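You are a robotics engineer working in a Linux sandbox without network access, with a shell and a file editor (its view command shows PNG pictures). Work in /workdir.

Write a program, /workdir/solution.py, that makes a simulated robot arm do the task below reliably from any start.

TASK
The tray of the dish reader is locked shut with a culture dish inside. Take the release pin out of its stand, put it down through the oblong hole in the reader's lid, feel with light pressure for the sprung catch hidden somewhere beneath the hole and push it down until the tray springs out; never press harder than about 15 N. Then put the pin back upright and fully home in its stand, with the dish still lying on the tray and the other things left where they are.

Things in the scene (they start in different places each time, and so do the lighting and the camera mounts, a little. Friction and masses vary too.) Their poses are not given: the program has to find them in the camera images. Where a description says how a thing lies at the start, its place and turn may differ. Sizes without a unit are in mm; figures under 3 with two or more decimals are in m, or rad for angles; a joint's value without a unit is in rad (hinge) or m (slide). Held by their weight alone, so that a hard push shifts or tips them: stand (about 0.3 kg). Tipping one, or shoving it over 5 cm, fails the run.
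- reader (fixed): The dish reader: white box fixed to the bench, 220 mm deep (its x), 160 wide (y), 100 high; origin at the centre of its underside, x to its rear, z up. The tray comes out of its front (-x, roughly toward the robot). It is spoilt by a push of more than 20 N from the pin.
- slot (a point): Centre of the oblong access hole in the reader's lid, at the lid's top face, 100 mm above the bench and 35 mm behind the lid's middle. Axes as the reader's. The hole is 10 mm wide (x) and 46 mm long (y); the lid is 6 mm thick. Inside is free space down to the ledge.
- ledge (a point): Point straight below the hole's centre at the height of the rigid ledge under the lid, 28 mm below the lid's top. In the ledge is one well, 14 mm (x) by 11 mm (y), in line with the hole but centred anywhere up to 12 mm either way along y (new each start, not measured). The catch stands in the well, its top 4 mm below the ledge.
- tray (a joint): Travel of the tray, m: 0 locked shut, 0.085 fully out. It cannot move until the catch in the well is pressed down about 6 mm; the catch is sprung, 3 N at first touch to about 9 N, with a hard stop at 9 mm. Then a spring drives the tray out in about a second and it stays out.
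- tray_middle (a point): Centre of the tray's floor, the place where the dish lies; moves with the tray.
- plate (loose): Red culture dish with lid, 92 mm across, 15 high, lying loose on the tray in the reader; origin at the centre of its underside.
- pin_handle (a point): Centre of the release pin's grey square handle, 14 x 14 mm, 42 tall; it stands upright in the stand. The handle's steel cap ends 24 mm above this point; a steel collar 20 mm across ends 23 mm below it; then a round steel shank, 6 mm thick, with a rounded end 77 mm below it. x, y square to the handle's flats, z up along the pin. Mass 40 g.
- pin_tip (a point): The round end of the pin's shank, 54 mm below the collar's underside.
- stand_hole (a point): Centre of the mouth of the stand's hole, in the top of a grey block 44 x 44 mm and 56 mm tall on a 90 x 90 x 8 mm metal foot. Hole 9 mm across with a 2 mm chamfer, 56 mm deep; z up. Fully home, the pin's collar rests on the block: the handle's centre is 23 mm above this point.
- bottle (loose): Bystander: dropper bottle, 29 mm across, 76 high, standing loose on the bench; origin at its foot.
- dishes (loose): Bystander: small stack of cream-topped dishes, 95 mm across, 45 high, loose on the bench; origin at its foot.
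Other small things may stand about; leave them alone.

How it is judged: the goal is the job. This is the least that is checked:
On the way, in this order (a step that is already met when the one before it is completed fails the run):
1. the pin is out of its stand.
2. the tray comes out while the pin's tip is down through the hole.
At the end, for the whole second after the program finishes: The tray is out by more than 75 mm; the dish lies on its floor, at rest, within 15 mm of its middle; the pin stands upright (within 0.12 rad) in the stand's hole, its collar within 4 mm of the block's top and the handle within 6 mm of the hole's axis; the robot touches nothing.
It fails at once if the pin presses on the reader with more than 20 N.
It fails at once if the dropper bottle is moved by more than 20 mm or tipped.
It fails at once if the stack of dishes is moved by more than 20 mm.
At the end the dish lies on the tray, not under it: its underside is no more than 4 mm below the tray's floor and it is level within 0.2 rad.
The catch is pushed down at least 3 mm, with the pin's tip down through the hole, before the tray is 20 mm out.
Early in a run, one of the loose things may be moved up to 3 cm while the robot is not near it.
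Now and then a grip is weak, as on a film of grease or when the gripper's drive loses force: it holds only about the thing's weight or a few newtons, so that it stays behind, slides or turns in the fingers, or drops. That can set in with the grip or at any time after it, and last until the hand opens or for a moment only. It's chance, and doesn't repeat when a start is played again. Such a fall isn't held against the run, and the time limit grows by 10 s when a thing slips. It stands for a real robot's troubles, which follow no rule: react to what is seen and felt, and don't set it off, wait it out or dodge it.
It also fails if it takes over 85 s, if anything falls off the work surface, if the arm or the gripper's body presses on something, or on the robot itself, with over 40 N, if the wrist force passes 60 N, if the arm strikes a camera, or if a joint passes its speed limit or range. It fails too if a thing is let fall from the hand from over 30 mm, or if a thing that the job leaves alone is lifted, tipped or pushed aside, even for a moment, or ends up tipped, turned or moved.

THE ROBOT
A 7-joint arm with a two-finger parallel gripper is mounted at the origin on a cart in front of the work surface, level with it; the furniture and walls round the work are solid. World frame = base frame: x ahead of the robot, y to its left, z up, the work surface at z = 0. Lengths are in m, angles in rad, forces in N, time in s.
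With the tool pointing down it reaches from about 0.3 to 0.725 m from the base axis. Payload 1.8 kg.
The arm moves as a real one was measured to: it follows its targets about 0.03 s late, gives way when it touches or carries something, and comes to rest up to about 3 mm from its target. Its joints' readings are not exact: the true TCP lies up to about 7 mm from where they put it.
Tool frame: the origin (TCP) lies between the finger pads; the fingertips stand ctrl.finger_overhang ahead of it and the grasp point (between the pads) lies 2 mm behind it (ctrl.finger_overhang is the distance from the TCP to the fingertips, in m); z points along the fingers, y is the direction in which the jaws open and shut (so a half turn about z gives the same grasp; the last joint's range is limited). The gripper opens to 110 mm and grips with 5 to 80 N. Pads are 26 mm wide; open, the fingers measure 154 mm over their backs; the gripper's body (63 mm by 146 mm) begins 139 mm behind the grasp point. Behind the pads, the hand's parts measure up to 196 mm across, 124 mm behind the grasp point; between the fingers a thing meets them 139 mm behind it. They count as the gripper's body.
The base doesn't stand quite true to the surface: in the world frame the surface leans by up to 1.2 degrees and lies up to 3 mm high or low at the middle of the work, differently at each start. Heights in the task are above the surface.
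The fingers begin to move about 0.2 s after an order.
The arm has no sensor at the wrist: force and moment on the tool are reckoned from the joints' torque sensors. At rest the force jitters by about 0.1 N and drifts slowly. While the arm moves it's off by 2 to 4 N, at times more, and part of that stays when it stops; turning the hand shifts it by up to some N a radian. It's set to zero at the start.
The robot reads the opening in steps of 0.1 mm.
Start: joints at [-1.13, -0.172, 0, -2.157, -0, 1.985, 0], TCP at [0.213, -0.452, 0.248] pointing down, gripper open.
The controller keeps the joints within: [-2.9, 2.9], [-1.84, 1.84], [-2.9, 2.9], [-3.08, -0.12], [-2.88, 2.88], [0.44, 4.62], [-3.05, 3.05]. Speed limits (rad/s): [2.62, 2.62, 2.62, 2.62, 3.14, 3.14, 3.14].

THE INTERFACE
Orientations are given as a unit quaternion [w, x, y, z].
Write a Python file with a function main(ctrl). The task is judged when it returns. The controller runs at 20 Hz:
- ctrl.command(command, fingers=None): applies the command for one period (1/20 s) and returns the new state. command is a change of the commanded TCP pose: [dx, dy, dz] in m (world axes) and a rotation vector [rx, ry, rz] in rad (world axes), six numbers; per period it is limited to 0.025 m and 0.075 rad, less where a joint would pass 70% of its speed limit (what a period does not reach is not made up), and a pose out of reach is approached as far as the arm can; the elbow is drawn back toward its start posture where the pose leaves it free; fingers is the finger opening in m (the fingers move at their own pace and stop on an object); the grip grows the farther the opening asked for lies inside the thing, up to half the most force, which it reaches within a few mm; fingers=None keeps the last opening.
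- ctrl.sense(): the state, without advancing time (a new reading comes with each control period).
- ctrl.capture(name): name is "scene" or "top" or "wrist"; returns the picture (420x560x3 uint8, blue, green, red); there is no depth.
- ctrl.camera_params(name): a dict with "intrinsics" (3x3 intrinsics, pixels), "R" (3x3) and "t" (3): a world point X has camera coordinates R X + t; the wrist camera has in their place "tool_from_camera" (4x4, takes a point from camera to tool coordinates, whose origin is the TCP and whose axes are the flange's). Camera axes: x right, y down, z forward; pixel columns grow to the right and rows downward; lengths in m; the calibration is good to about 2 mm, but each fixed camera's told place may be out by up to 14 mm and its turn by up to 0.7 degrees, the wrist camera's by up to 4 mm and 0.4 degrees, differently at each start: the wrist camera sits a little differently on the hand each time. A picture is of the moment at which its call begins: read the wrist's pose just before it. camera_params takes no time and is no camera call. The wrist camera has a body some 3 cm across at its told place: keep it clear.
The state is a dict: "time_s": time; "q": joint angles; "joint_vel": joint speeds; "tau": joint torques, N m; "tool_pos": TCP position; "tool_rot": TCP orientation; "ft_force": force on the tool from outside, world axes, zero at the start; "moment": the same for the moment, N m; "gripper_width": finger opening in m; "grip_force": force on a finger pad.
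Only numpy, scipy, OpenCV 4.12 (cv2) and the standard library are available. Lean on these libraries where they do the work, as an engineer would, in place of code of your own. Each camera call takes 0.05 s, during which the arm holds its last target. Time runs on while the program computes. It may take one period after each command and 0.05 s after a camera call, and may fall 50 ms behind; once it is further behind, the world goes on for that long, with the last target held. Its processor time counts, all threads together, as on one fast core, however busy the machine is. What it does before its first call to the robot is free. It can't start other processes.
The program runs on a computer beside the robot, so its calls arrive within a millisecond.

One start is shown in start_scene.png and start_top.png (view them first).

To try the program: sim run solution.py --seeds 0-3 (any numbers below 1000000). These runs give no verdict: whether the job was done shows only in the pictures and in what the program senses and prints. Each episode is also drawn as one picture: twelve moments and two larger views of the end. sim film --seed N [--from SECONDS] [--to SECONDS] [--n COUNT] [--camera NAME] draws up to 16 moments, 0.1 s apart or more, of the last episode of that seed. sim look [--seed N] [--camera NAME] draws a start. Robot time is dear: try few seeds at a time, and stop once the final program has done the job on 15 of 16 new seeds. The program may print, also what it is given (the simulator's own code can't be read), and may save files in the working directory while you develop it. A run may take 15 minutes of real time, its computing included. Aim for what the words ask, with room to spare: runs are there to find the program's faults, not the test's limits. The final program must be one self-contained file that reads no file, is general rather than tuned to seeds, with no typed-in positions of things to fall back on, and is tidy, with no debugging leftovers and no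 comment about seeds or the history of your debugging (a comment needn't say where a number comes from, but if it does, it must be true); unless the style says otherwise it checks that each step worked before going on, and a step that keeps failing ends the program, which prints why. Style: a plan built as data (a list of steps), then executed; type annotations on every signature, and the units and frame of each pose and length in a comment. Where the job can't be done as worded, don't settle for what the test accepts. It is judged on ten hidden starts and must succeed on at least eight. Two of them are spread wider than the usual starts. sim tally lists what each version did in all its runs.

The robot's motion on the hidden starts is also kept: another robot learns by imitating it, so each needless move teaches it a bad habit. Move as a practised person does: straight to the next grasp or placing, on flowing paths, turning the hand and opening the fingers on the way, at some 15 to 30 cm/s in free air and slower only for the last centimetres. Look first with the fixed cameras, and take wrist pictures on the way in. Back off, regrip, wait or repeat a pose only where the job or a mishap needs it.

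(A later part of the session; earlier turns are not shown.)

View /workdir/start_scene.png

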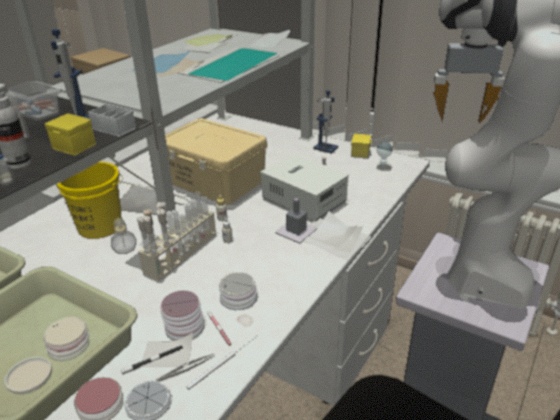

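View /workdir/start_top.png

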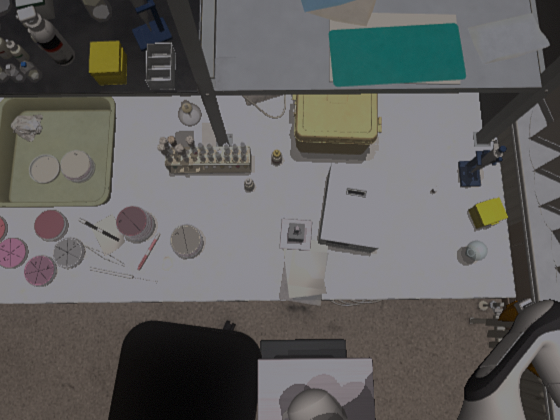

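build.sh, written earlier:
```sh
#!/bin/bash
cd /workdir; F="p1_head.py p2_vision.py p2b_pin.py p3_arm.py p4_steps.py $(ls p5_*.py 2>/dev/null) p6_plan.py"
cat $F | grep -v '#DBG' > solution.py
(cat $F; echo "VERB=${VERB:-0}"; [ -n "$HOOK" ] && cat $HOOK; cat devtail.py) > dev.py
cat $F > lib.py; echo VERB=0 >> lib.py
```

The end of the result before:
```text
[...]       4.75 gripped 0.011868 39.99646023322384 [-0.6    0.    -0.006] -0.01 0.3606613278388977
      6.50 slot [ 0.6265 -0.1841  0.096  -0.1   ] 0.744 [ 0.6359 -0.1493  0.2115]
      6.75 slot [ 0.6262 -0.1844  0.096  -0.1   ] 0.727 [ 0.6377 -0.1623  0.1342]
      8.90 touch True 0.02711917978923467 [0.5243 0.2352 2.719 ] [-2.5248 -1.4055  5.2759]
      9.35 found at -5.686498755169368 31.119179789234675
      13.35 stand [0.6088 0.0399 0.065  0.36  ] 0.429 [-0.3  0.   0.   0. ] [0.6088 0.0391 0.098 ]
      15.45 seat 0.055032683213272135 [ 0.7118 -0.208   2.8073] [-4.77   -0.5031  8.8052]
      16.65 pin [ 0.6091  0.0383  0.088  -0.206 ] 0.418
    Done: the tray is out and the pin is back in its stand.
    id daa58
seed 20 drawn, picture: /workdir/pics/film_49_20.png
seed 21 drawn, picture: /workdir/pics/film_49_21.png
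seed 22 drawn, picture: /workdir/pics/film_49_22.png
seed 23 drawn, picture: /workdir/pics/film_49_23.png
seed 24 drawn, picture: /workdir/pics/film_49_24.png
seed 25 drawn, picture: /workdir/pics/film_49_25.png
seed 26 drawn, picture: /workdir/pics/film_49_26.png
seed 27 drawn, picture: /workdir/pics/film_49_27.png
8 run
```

```bash
cd /workdir; ./build.sh; wc solution.py; sed -n 1,520p solution.py
```

```text
 1277  7682 59533 solution.py
"""Unlock the dish reader's tray with the release pin and put the pin back in its stand.

Units are m, rad, N and s throughout. Unless a comment says otherwise, positions are in the world
frame (robot base: x ahead, y left, z up). The tool frame has its origin at the TCP, z along the
fingers and y along the jaws' travel. A "placement" is [x, y, z, yaw] of an upright thing.
"""
from __future__ import annotations

from collections import Counter
from dataclasses import dataclass, field, replace
from typing import Any, Callable, Sequence

import cv2
import numpy as np
from scipy.spatial.transform import Rotation

cv2.setNumThreads(1)
Array = np.ndarray

# Sizes of the things, m unless marked.
BENCH_LEAN = 0.021  # at most, rad
LID_HEIGHT = 0.100  # reader's lid above the bench
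LID_SIZE = (0.220, 0.160)  # along the reader's x and y
LID_CENTRE = (-0.035, 0.0)  # from the slot's centre, along the reader's x and y
SLOT_SIZE = (0.010, 0.046)  # along the reader's x and y
LEDGE_DEPTH = 0.028  # ledge below the lid's top
WELL_DEPTH = 0.004  # catch's top below the ledge
BLOCK_WIDTH, BLOCK_HEIGHT = 0.044, 0.056
FOOT_WIDTH, FOOT_HEIGHT = 0.090, 0.008
HANDLE_WIDTH, HANDLE_LENGTH = 0.014, 0.042
CAP_RADIUS, COLLAR_RADIUS, SHANK_RADIUS = 0.0055, 0.010, 0.003
CAP_RISE, COLLAR_DROP, TIP_DROP = 0.024, 0.023, 0.077  # along the pin, from the handle's centre
SHANK_LENGTH = TIP_DROP - COLLAR_DROP
PAD_WIDTH = 0.026
UP = np.array([0.0, 0.0, 1.0])


class StepFailed(Exception):
    """A step of the plan did not do what it should; the message says why."""


# ---------------------------------------------------------------- pictures and edge models

FAINT_EDGE = 0.05  # gradient of log brightness, per pixel, at which an edge counts half


class View:
    """A picture with the pose of its camera in some frame (the world's or the tool's)."""

    def __init__(self, image: Array, intrinsics: Array, frame_from_camera: Array) -> None:
        self.image = image
        self.eye = frame_from_camera[:3, 3]  # camera centre in the frame, m
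        self.matrix = intrinsics @ np.linalg.inv(frame_from_camera)[:3]  # frame point to pixel
        self.hidden = np.zeros(image.shape[:2], np.uint8)  # pixels that say nothing of the scene
        self._fields: dict[float, Array] = {}

    def project(self, points: Array) -> Array:
        """Pixels (column, row) of points in the view's frame (m)."""
        h = points @ self.matrix[:, :3].T + self.matrix[:, 3]
        return h[..., :2] / h[..., 2:]

    def hide(self, points: Array) -> None:
        """Ignore what lies behind the convex hull of points in the view's frame (m)."""
        hull = cv2.convexHull(np.round(self.project(points)).astype(np.int32))
        cv2.fillConvexPoly(self.hidden, hull, 1)
        cv2.polylines(self.hidden, [hull], True, 1, 5)
        self._fields.clear()

    def edge_field(self, blur: float) -> Array:
        """Edge directions as doubled-angle vectors, blurred by so many pixels.

        Their length saturates, so that a faint edge in shadow counts nearly as much as a lit one.
        """
        if blur not in self._fields:
            if blur:
                self._fields[blur] = cv2.GaussianBlur(self.edge_field(0.0), (0, 0), blur)
            else:
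                log = cv2.log(self.image.astype(np.float32) + 20.0)
                gx = cv2.Scharr(log, -1, 1, 0, scale=1 / 32)
                gy = cv2.Scharr(log, -1, 0, 1, scale=1 / 32)
                mean = np.full((1, 3), 1 / 3)
                xx, yy, xy = (cv2.transform(g, mean) for g in (gx * gx, gy * gy, gx * gy))
                weight = (self.hidden == 0) / (xx + yy + FAINT_EDGE ** 2)
                self._fields[blur] = cv2.merge([(xx - yy) * weight, 2 * xy * weight])
        return self._fields[blur]


# An edge model is an array (n, 4, 3) of samples in the thing's own frame: a point (m), the stretch
# of edge it stands for (m), and the normals of the two faces that meet in it.

def line(start: Array, end: Array, faces: Sequence[Array], count: int) -> Array:
    """Edge model of a straight edge from start to end (m)."""
    points = start + np.outer((np.arange(count) + 0.5) / count, end - start)
    return np.array([[point, (end - start) / count, *faces] for point in points])


def box(size: Sequence[float], top: float, height: float, count: int) -> Array:
    """Edge model of an upright box of size (x, y) whose top lies at z = top (m); flat if no height."""
    corners = np.array([[1, -1, 0], [1, 1, 0], [-1, 1, 0], [-1, -1, 0]]) * [*size, 0] / 2 + top * UP
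    sides = np.array([[1, 0, 0], [0, 1, 0], [-1, 0, 0], [0, -1, 0]])
    down, edges = -height * UP, []
    for i, side in enumerate(sides):
        a, b = corners[i], corners[(i + 1) % 4]
        edges.append(line(a, b, (UP, side), count))
        if height:
            edges.append(line(a + down, b + down, (side, side), count))
            edges.append(line(a, a + down, (side, sides[i - 1]), count // 2))
    return np.concatenate(edges)


def ring(radius: float, z: float, count: int, far_side_seen: bool) -> Array:
    """Edge model of a level circle at height z (m)."""
    angles = np.arange(count) * 2 * np.pi / count
    outward = np.column_stack([np.cos(angles), np.sin(angles), np.zeros(count)])
    onward = np.cross(UP, outward) * radius * 2 * np.pi / count
    return np.stack([radius * outward + z * UP, onward, outward, 0 * outward + UP if far_side_seen else outward], axis=1)


# Origins: the slot's centre on the lid, the mouth of the stand's hole, the handle's centre.
SLOT_MODEL = np.concatenate([box(SLOT_SIZE, 0.0, 0.0, 12),  # the hole, then the thin frame round it
                             *(box(np.add(SLOT_SIZE, rim), 0.0, 0.0, 6) for rim in (0.006, 0.010))])
BLOCK_MODEL = box((BLOCK_WIDTH,) * 2, 0.0, BLOCK_HEIGHT, 10)
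STAND_MODEL = np.concatenate([BLOCK_MODEL, box((FOOT_WIDTH,) * 2, -BLOCK_HEIGHT, 0.0, 5)])
HOLE_MODEL = np.concatenate([STAND_MODEL, ring(0.0065, 0.0, 24, True), ring(0.0045, -0.002, 24, True)])
PIN_RINGS = np.concatenate([ring(CAP_RADIUS, CAP_RISE, 40, True), ring(COLLAR_RADIUS, -0.019, 40, False)])
HANDLE_BOX = ((0.0134, 0.0134), 0.0205, 0.040)  # a little under size, for its edges are rounded off
PIN_MODEL = np.concatenate([PIN_RINGS, box(*HANDLE_BOX, 10)])
FINE_PIN_MODEL = np.concatenate([PIN_RINGS, ring(COLLAR_RADIUS, -COLLAR_DROP, 40, False), box(*HANDLE_BOX, 40)])


def edge_scores(view: View, model: Array, turn: Array, origins: Array, blur: float) -> Array:
    """How well a model, turned by a rotation matrix, fits the picture at each origin (m): at most 1."""
    samples = model @ turn.T
    centre = origins.mean(axis=0)
    facing = np.einsum("nfk,nk->nf", samples[:, 2:], view.eye - centre - samples[:, 0]).max(axis=1) > 0
    if not facing.any():
        return np.zeros(len(origins))
    points, directions = samples[facing, 0], samples[facing, 1]
    along = view.project(centre + points + 0.1 * directions) - view.project(centre + points)
    doubled = 2 * np.arctan2(along[:, 1], along[:, 0])
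    expected = -np.column_stack([np.cos(doubled), np.sin(doubled)]).astype(np.float32)
    of_points = (view.matrix[:, :3] @ points.T + view.matrix[:, 3:]).astype(np.float32)
    of_origins = (view.matrix[:, :3] @ origins.T).astype(np.float32)
    u, v, w = of_origins[:, :, None] + of_points[:, None, :]
    found = cv2.remap(view.edge_field(blur), u / w, v / w, cv2.INTER_LINEAR)
    return found.reshape(len(origins), -1) @ expected.ravel() / len(model)


def offsets(reach: float, step: float) -> Array:
    """Even steps from -reach to reach."""
    count = round(reach / step)
    return np.arange(-count, count + 1) * step


def grid(*axes: Array) -> Array:
    """All combinations of the axes' values, one to a row."""
    return np.stack(np.meshgrid(*axes, indexing="ij"), axis=-1).reshape(-1, len(axes))


@dataclass(frozen=True)
class Search:
    """One pass of a grid search; each pair is (reach, step)."""
    across: tuple[float, float]  # across the line of sight, m
    depth: tuple[float, float]  # along the line of sight, m
    turn: tuple[float, float]  # rad
    blur: float  # pixels


NONE = (0.0, 1.0)  # no search along an axis


def unmasked(view: View, model: Array, place: Array) -> Array:
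    """The model without the faces of the samples masked at a placement, lest a fit gain by creeping out of the mask."""
    pixels = np.float32(view.project(place[:3] + Rotation.from_euler("z", place[3]).apply(model[:, 0])))
    model = model.copy()
    model[cv2.remap(view.hidden, pixels[None], None, cv2.INTER_NEAREST)[0] > 0, 2:] = 0.0
    return model


def fit(views: Sequence[View], model: Array, guess: Array, passes: Sequence[Search]) -> tuple[Array, float]:
    """Placement near the guess at which the model fits the views best, and its score."""
    best, score = np.array(guess, float), 0.0
    for search in passes:
        sight = best[:3] - views[-1].eye
        axes = np.array([[1, 0, 0], [0, 1, 0], sight / sight[2]])
        across = offsets(*search.across)
        origins = best[:3] + grid(across, across, offsets(*search.depth)) @ axes
        yaws = best[3] + offsets(*search.turn)
        turns = Rotation.from_euler("z", yaws[:, None]).as_matrix()
        models = [unmasked(view, model, best) if search.depth != NONE else model for view in views]
        scores = np.mean([[edge_scores(view, seen, turn, origins, search.blur) for turn in turns]
                          for view, seen in zip(views, models)], axis=0)
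        k, i = np.unravel_index(scores.argmax(), scores.shape)
        best, score = np.append(origins[i], yaws[k]), float(scores[k, i])
    return best, score


WIDE = (Search((0.054, 0.002), NONE, (0.24, 0.12), 1.5),)
VERY_WIDE = (Search((0.110, 0.002), NONE, (0.78, 0.13), 1.5),)
NEAR = (Search((0.004, 0.001), (0.012, 0.003), (0.08, 0.04), 1.0),
        Search((0.0009, 0.0003), (0.003, 0.001), (0.03, 0.015), 0.7))
LEVEL = tuple(replace(search, depth=NONE) for search in NEAR)
SLOT_WIDE = (Search((0.039, 0.0015), NONE, (0.16, 0.08), 1.5),)
STAND_AGAIN = (Search((0.036, 0.0015), NONE, (0.08, 0.08), 1.5),)
ANY_TURN = (Search((0.0028, 0.0007), NONE, (0.78, 0.078), 0.7),
            Search((0.0006, 0.0002), NONE, (0.06, 0.02), 0.7))
ROUGH = (Search((0.010, 0.002), NONE, (0.78, 0.156), 0.7),)


def refine_wrist_mount(image: Array, params: dict[str, Array], opening: float, overhang: float) -> Array:
    """tool_from_camera, shifted so that the fingertips show where they are known to be."""
    edges = []
    for side in (-1, 1):  # tool frame, m: each fingertip's inner edge and the finger's sloping back
        corner = np.array([PAD_WIDTH / 2, side * opening / 2, overhang])
        edges.append(line(corner, corner - [PAD_WIDTH, 0, 0], (-UP, -UP), 20))
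        edges.append(line(corner, corner + [0, side * 0.0075, -0.016], (-UP, -UP), 20))
    mount = np.array(params["tool_from_camera"])
    passes = (Search((0.007, 0.0005), (0.005, 0.001), NONE, 1.0),
              Search((0.0006, 0.0001), (0.001, 0.00025), NONE, 0.7))
    shift, score = fit([View(image, params["intrinsics"], mount)], np.concatenate(edges), np.zeros(4), passes)
    if score < 0.3:
        raise StepFailed("the wrist camera does not show the fingertips")
    mount[:3, 3] -= shift[:3]
    return mount


# ---------------------------------------------------------------- first look, from the fixed cameras

MAP_CORNER = np.array([0.25, -0.50])  # x, y of the bench map's first cell, m
MAP_CELL = 0.0025  # m
MAP_SHAPE = (400, 210)  # cells along y and x
REACH = (0.30, 0.725)  # from the base axis, m


def bench_map(view: View, height: float) -> Array:
    """Log brightness of the picture laid flat on the plane z = height (m)."""
    to_world = np.array([[MAP_CELL, 0, MAP_CORNER[0]], [0, MAP_CELL, MAP_CORNER[1]], [0, 0, height], [0, 0, 1]])
    grey = cv2.log(cv2.cvtColor(view.image, cv2.COLOR_BGR2GRAY).astype(np.float32) + 10.0)
    return cv2.warpPerspective(grey, view.matrix @ to_world, MAP_SHAPE[::-1],
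                               flags=cv2.INTER_LINEAR | cv2.WARP_INVERSE_MAP, borderMode=cv2.BORDER_REPLICATE)


def narrow_and_dark(picture: Array) -> Array:
    """What stands out in a map as dark and under 3 cm wide; broad shadows drop out."""
    return cv2.morphologyEx(picture, cv2.MORPH_BLACKHAT, np.ones((11, 11), np.uint8))


def patch(size: Sequence[float], yaw: float) -> Array:
    """Map template of a rectangle of size (x, y) (m) turned by yaw."""
    x, y = np.meshgrid(*[offsets(0.0425, MAP_CELL)] * 2)
    u, v = x * np.cos(yaw) + y * np.sin(yaw), y * np.cos(yaw) - x * np.sin(yaw)
    inside = [np.clip((s / 2 - abs(c)) / MAP_CELL + 0.5, 0, 1) for s, c in zip(size, (u, v))]
    return np.float32(inside[0] * inside[1])


def best_matches(picture: Array, templates: dict[float, Array], height: float, count: int) -> list[tuple[Array, float]]:
    """Placements within reach at which one of the templates (by yaw) matches a map, with scores."""
    margin = len(next(iter(templates.values()))) // 2
    padded = cv2.copyMakeBorder(picture, *[margin] * 4, cv2.BORDER_REPLICATE)
    scores = np.array([cv2.matchTemplate(padded, t, cv2.TM_CCOEFF_NORMED) for t in templates.values()])
    places = MAP_CORNER + MAP_CELL * np.dstack(np.indices(MAP_SHAPE)[::-1])
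    radius = np.linalg.norm(places, axis=2)
    peak = np.float32(scores.max(axis=0) * (radius > REACH[0]) * (radius < REACH[1]))
    matches = []
    for _ in range(count):
        _, score, _, (i, j) = cv2.minMaxLoc(peak)
        matches.append((np.array([*places[j, i], height, list(templates)[scores[:, j, i].argmax()]]), score))
        cv2.circle(peak, (i, j), 14, 0, -1)
    return matches


def find_slot(top: View) -> Array:
    """Rough placement of the slot: a narrow dark bar on a plain ground."""
    narrow = narrow_and_dark(bench_map(top, LID_HEIGHT))
    templates = {yaw: patch(SLOT_SIZE, yaw) + 0.3 * patch(np.add(SLOT_SIZE, 0.010), yaw)
                 for yaw in offsets(0.8, 0.1)}
    ranked = [(likeness + fit([top], SLOT_MODEL, guess, (Search((0.002, 0.001), NONE, (0.05, 0.05), 0.0),))[1], guess)
              for guess, likeness in best_matches(narrow, templates, LID_HEIGHT, 6)]
    score, slot = max(ranked, key=lambda entry: entry[0])
    if score < 0.9:
        raise StepFailed("the top camera does not show the reader's slot")
    return slot


def find_stand(top: View, scene: View) -> list[Array]:
    """Rough placements of the stand's hole, likeliest first: dark squares whose edges fit in both cameras."""
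    height = FOOT_HEIGHT + BLOCK_HEIGHT
    templates = {yaw: 0.6 * patch((HANDLE_WIDTH,) * 2, 0.0) - patch((0.047, 0.047), yaw)
                 for yaw in offsets(0.72, 0.18)}
    in_scene = (Search((0.030, 0.003), NONE, (0.1, 0.1), 0.7),)
    ranked = []
    for guess, likeness in best_matches(bench_map(top, height), templates, height, 8):
        stand, from_above = fit([top], STAND_MODEL, guess, ROUGH)
        from_aside = fit([scene], STAND_MODEL, stand, in_scene)[1]
        ranked.append((likeness + from_above + from_aside, stand))
    stands = [stand for score, stand in sorted(ranked, key=lambda entry: -entry[0]) if score > 0.8]
    if not stands:
        raise StepFailed("the fixed cameras do not show the pin's stand")
    return stands


# ---------------------------------------------------------------- the pin, at any attitude

@dataclass(frozen=True)
class PinPose:
    """Pose of the pin in some frame."""
    centre: Array  # of the handle, m
    turn: Rotation  # the pin's z points from its tip to its cap; the jaws close along its y

    @property
    def pointing(self) -> Array:
        """Unit vector from the cap toward the tip."""
        return self.turn.apply(-UP)

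    @property
    def tip(self) -> Array:
        """Position of the tip, m."""
        return self.centre + TIP_DROP * self.pointing

    @property
    def slant(self) -> float:
        """For a pose in the tool frame: angle from the fingers to the pin, positive toward the camera."""
        return float(np.arctan2(self.pointing[0], self.pointing[2]))


@dataclass(frozen=True)
class Fallen:
    """The pin lying or leaning loose in the world."""
    place: Array  # handle's centre x, y, z (m) and the heading toward the tip (rad)
    lean: float  # from pointing straight down, rad

    @property
    def lying(self) -> bool:
        """Whether it lies flat rather than leans in the slot."""
        return self.lean > 1.3

    @property
    def pose(self) -> PinPose:
        """The same as a pose in the world frame."""
        return PinPose(self.place[:3], Rotation.from_euler("yz", [-self.lean, self.place[3]]))


def shank_outline(sight: Array, count: int) -> Array:
    """Edge model of the shank's two sides and round end as seen along sight (pin frame)."""
    across = np.cross(UP, sight)
    across /= np.linalg.norm(across)
    onward = np.cross(across, sight) / np.linalg.norm(sight)
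    end = (SHANK_RADIUS - TIP_DROP) * UP
    sides = [line(end + r * across, -COLLAR_DROP * UP + r * across, (-sight, -sight), count)
             for r in (-SHANK_RADIUS, SHANK_RADIUS)]
    arc = np.linspace(0.3, np.pi - 0.3, 10)
    tip = [[end + SHANK_RADIUS * (c * across + s * onward), 0.001 * (c * onward - s * across), -sight, -sight]
           for c, s in zip(np.cos(arc), np.sin(arc))]
    return np.concatenate([*sides, tip])


def held_pin_model(sight: Array) -> Array:
    """Edge model of what shows of the pin between the pads, seen along sight (pin frame)."""
    model = np.concatenate([PIN_MODEL, shank_outline(sight, 8)])
    return model[abs(model[:, 0, 1]) < 0.0055]


def lying_pin_model(sight: Array) -> Array:
    """Edge model of the whole pin seen along sight (pin frame), with a sample to every 2 mm of outline."""
    model = np.concatenate([FINE_PIN_MODEL, shank_outline(sight, 26)])
    model = model[(model[:, 2:] @ sight).min(axis=1) < 0]
    seen_length = np.linalg.norm(np.cross(model[:, 1], sight), axis=1) / np.linalg.norm(sight)
    return model[np.diff(np.cumsum(seen_length) // 0.002, prepend=0) > 0]


def leaning_pin_model(sight: Array) -> Array:
    """Edge model of the cap, collar and handle, whichever way its flats face, seen along sight (pin frame)."""
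    across = np.cross(UP, sight)
    across *= 0.55 * HANDLE_WIDTH / np.linalg.norm(across)
    half = HANDLE_LENGTH / 2 * UP
    sides = [line(side - half, side + half, (-sight, -sight), 12) for side in (-across, across)]
    model = np.concatenate([PIN_RINGS, *sides])
    return model[(model[:, 2:] @ sight).min(axis=1) < 0]


def fit_held_pin(view: View, guess: PinPose, passes: Sequence[Search]) -> tuple[PinPose, float]:
    """Pose (tool frame) and score of the pin between the pads, where it can slide and turn about the TCP.

    Here a search goes across the pin and, in depth, along it.
    """
    pin, score = guess, 0.0
    for search in passes:
        slides = grid(offsets(*search.across), np.zeros(1), offsets(*search.depth))
        origins = pin.centre + pin.turn.apply(slides)
        trials = []
        for angle in offsets(*search.turn):
            swing = Rotation.from_euler("y", angle)
            turn, swung = swing * pin.turn, swing.apply(origins)
            model = held_pin_model(turn.inv().apply(swing.apply(pin.centre) - view.eye))
            scores = edge_scores(view, model, turn.as_matrix(), swung, search.blur)
            trials.append((PinPose(swung[scores.argmax()], turn), float(scores.max())))
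        pin, score = max(trials, key=lambda trial: trial[1])
    return pin, score


AS_GRIPPED = (Search((0.003, 0.0002), NONE, (0.03, 0.01), 0.5),)
AS_BEFORE = (Search(NONE, (0.005, 0.0005), (0.04, 0.008), 0.5),)
SLIPPED = (Search(NONE, (0.036, 0.0015), (0.66, 0.03), 0.7), *AS_BEFORE)


# ---------------------------------------------------------------- the arm

PERIOD = 0.05  # s
LAG = 0.022  # s by which the arm trails its target at the end of a period
STIFFNESS = 1900.0  # N per m by which the TCP is held above its target
TOUCH_GIVE = 0.0015  # m: held back this far, the arm is touching something
BUMP_FORCE = 28.0  # N: more than any part of the job calls for
MOST_TRIM = np.repeat([0.005, 0.03], 3)  # m and rad
TURN_RATE = 1.0  # rad/s
FLIP = Rotation.from_euler("x", np.pi)


def wrap(angle: Any, period: float) -> Any:
    """The angle (or angles), less whole periods, nearest to zero."""
    return (angle + period / 2) % period - period / 2


def attitude(pose: Array) -> Rotation:
    """Tool orientation of a pose [x, y, z, roll, pitch, yaw]; no roll or pitch means straight down."""
    return Rotation.from_euler("xyz", pose[3:]) * FLIP


def tool_down(position: Array, yaw: float) -> Array:
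    """Pose with the TCP at a position (m), the fingers down and the tool's x axis at a yaw."""
    return np.array([*position, 0.0, 0.0, yaw])


@dataclass
class Stroke:
    """One smooth change of pose. Strokes add up, so overlapping ones make a flowing path."""
    change: Array  # m and rad, as in a pose
    duration: float  # s
    ramp: float  # s spent speeding up, and again slowing down
    age: float = 0.0  # s

    def share_done(self) -> float:
        """How much of the change has been made, 0 to 1."""
        t = min(self.age, self.duration - self.age)
        r = min(max(t, 0.0), self.ramp)
        way = r / 2 - self.ramp / (2 * np.pi) * np.sin(np.pi * r / self.ramp) + max(t - self.ramp, 0.0)
        share = way / (self.duration - self.ramp)
        return share if 2 * self.age < self.duration else 1.0 - share


class Arm:
    """Drives the TCP along strokes and trims away the arm's resting error."""

    def __init__(self, ctrl: Any) -> None:
        self.ctrl = ctrl
        self.state = ctrl.sense()
        self.fingers: float | None = None  # opening asked for, m
        self.goal = self.pose  # where the strokes under way end
        self.target = self.pose  # where the TCP should be now
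        self.trim = np.zeros(6)  # added to the target before it is sent
        self.trimmed = np.ones(6)  # 1 on the axes whose trim is being learnt, 0 on those in contact
        self.strokes: list[Stroke] = []
        self.error = np.zeros(6)  # measured less expected pose
        self.stalled = False  # sinking at under half the pace asked for
        self.holding = False
        self._sent = self.pose
        self._velocity = np.zeros(6)  # of the target, per s
        self._owed = 0.0  # s of path still to be made up after a picture

    @property
    def rotation(self) -> Rotation:
        """Measured tool orientation."""
        return Rotation.from_quat(self.state["tool_rot"], scalar_first=True)

    @property
    def position(self) -> Array:
        """Measured TCP position, m."""
        return np.array(self.state["tool_pos"])

    @property
    def pose(self) -> Array:
        """Measured pose [x, y, z, roll, pitch, yaw], m and rad."""
        return np.append(self.position, (self.rotation * FLIP).as_euler("xyz"))

    @property
    def force(self) -> Array:
        """Force on the tool, N."""
        return np.array(self.state["ft_force"])

    @property
    def opening(self) -> float:
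        """Measured finger opening, m."""
        return self.state["gripper_width"]

    @property
    def time_left(self) -> float:
        """Time until the last stroke ends, s."""
        return max((s.duration - s.age for s in self.strokes), default=0.0)

    def head_for(self, goal: Array, speed: float, ramp: float = 0.4, least: float = 0.0) -> None:
        """Add the stroke that takes the path's end to a pose, at a top speed (m/s), in at least so many s."""
        change = goal - self.goal
        cruise = max(np.linalg.norm(change[:3]) / speed, np.linalg.norm(change[3:]) / TURN_RATE, ramp)
        self.strokes.append(Stroke(change, max(cruise + ramp, least), ramp))
        self.goal = np.array(goal)

    def shift(self, offset: Array, speed: float, ramp: float = 0.4, least: float = 0.0) -> None:
        """Add a stroke that moves the path's end by an offset (m)."""
        self.head_for(self.goal + np.append(offset, np.zeros(3)), speed, ramp, least)

    def halt(self) -> None:
        """End the path at the present target."""
        self.strokes, self.goal, self._velocity = [], self.target.copy(), np.zeros(6)

    def brake(self) -> None:
        """Give up the path and slow smoothly to a stop."""
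        ramp = 0.3
        self.strokes = [Stroke(self._velocity * ramp, 2 * ramp, ramp, age=ramp)]
        self.goal = self.target + self._velocity * ramp / 2

    def tick(self, nudge: Array | None = None) -> None:
```

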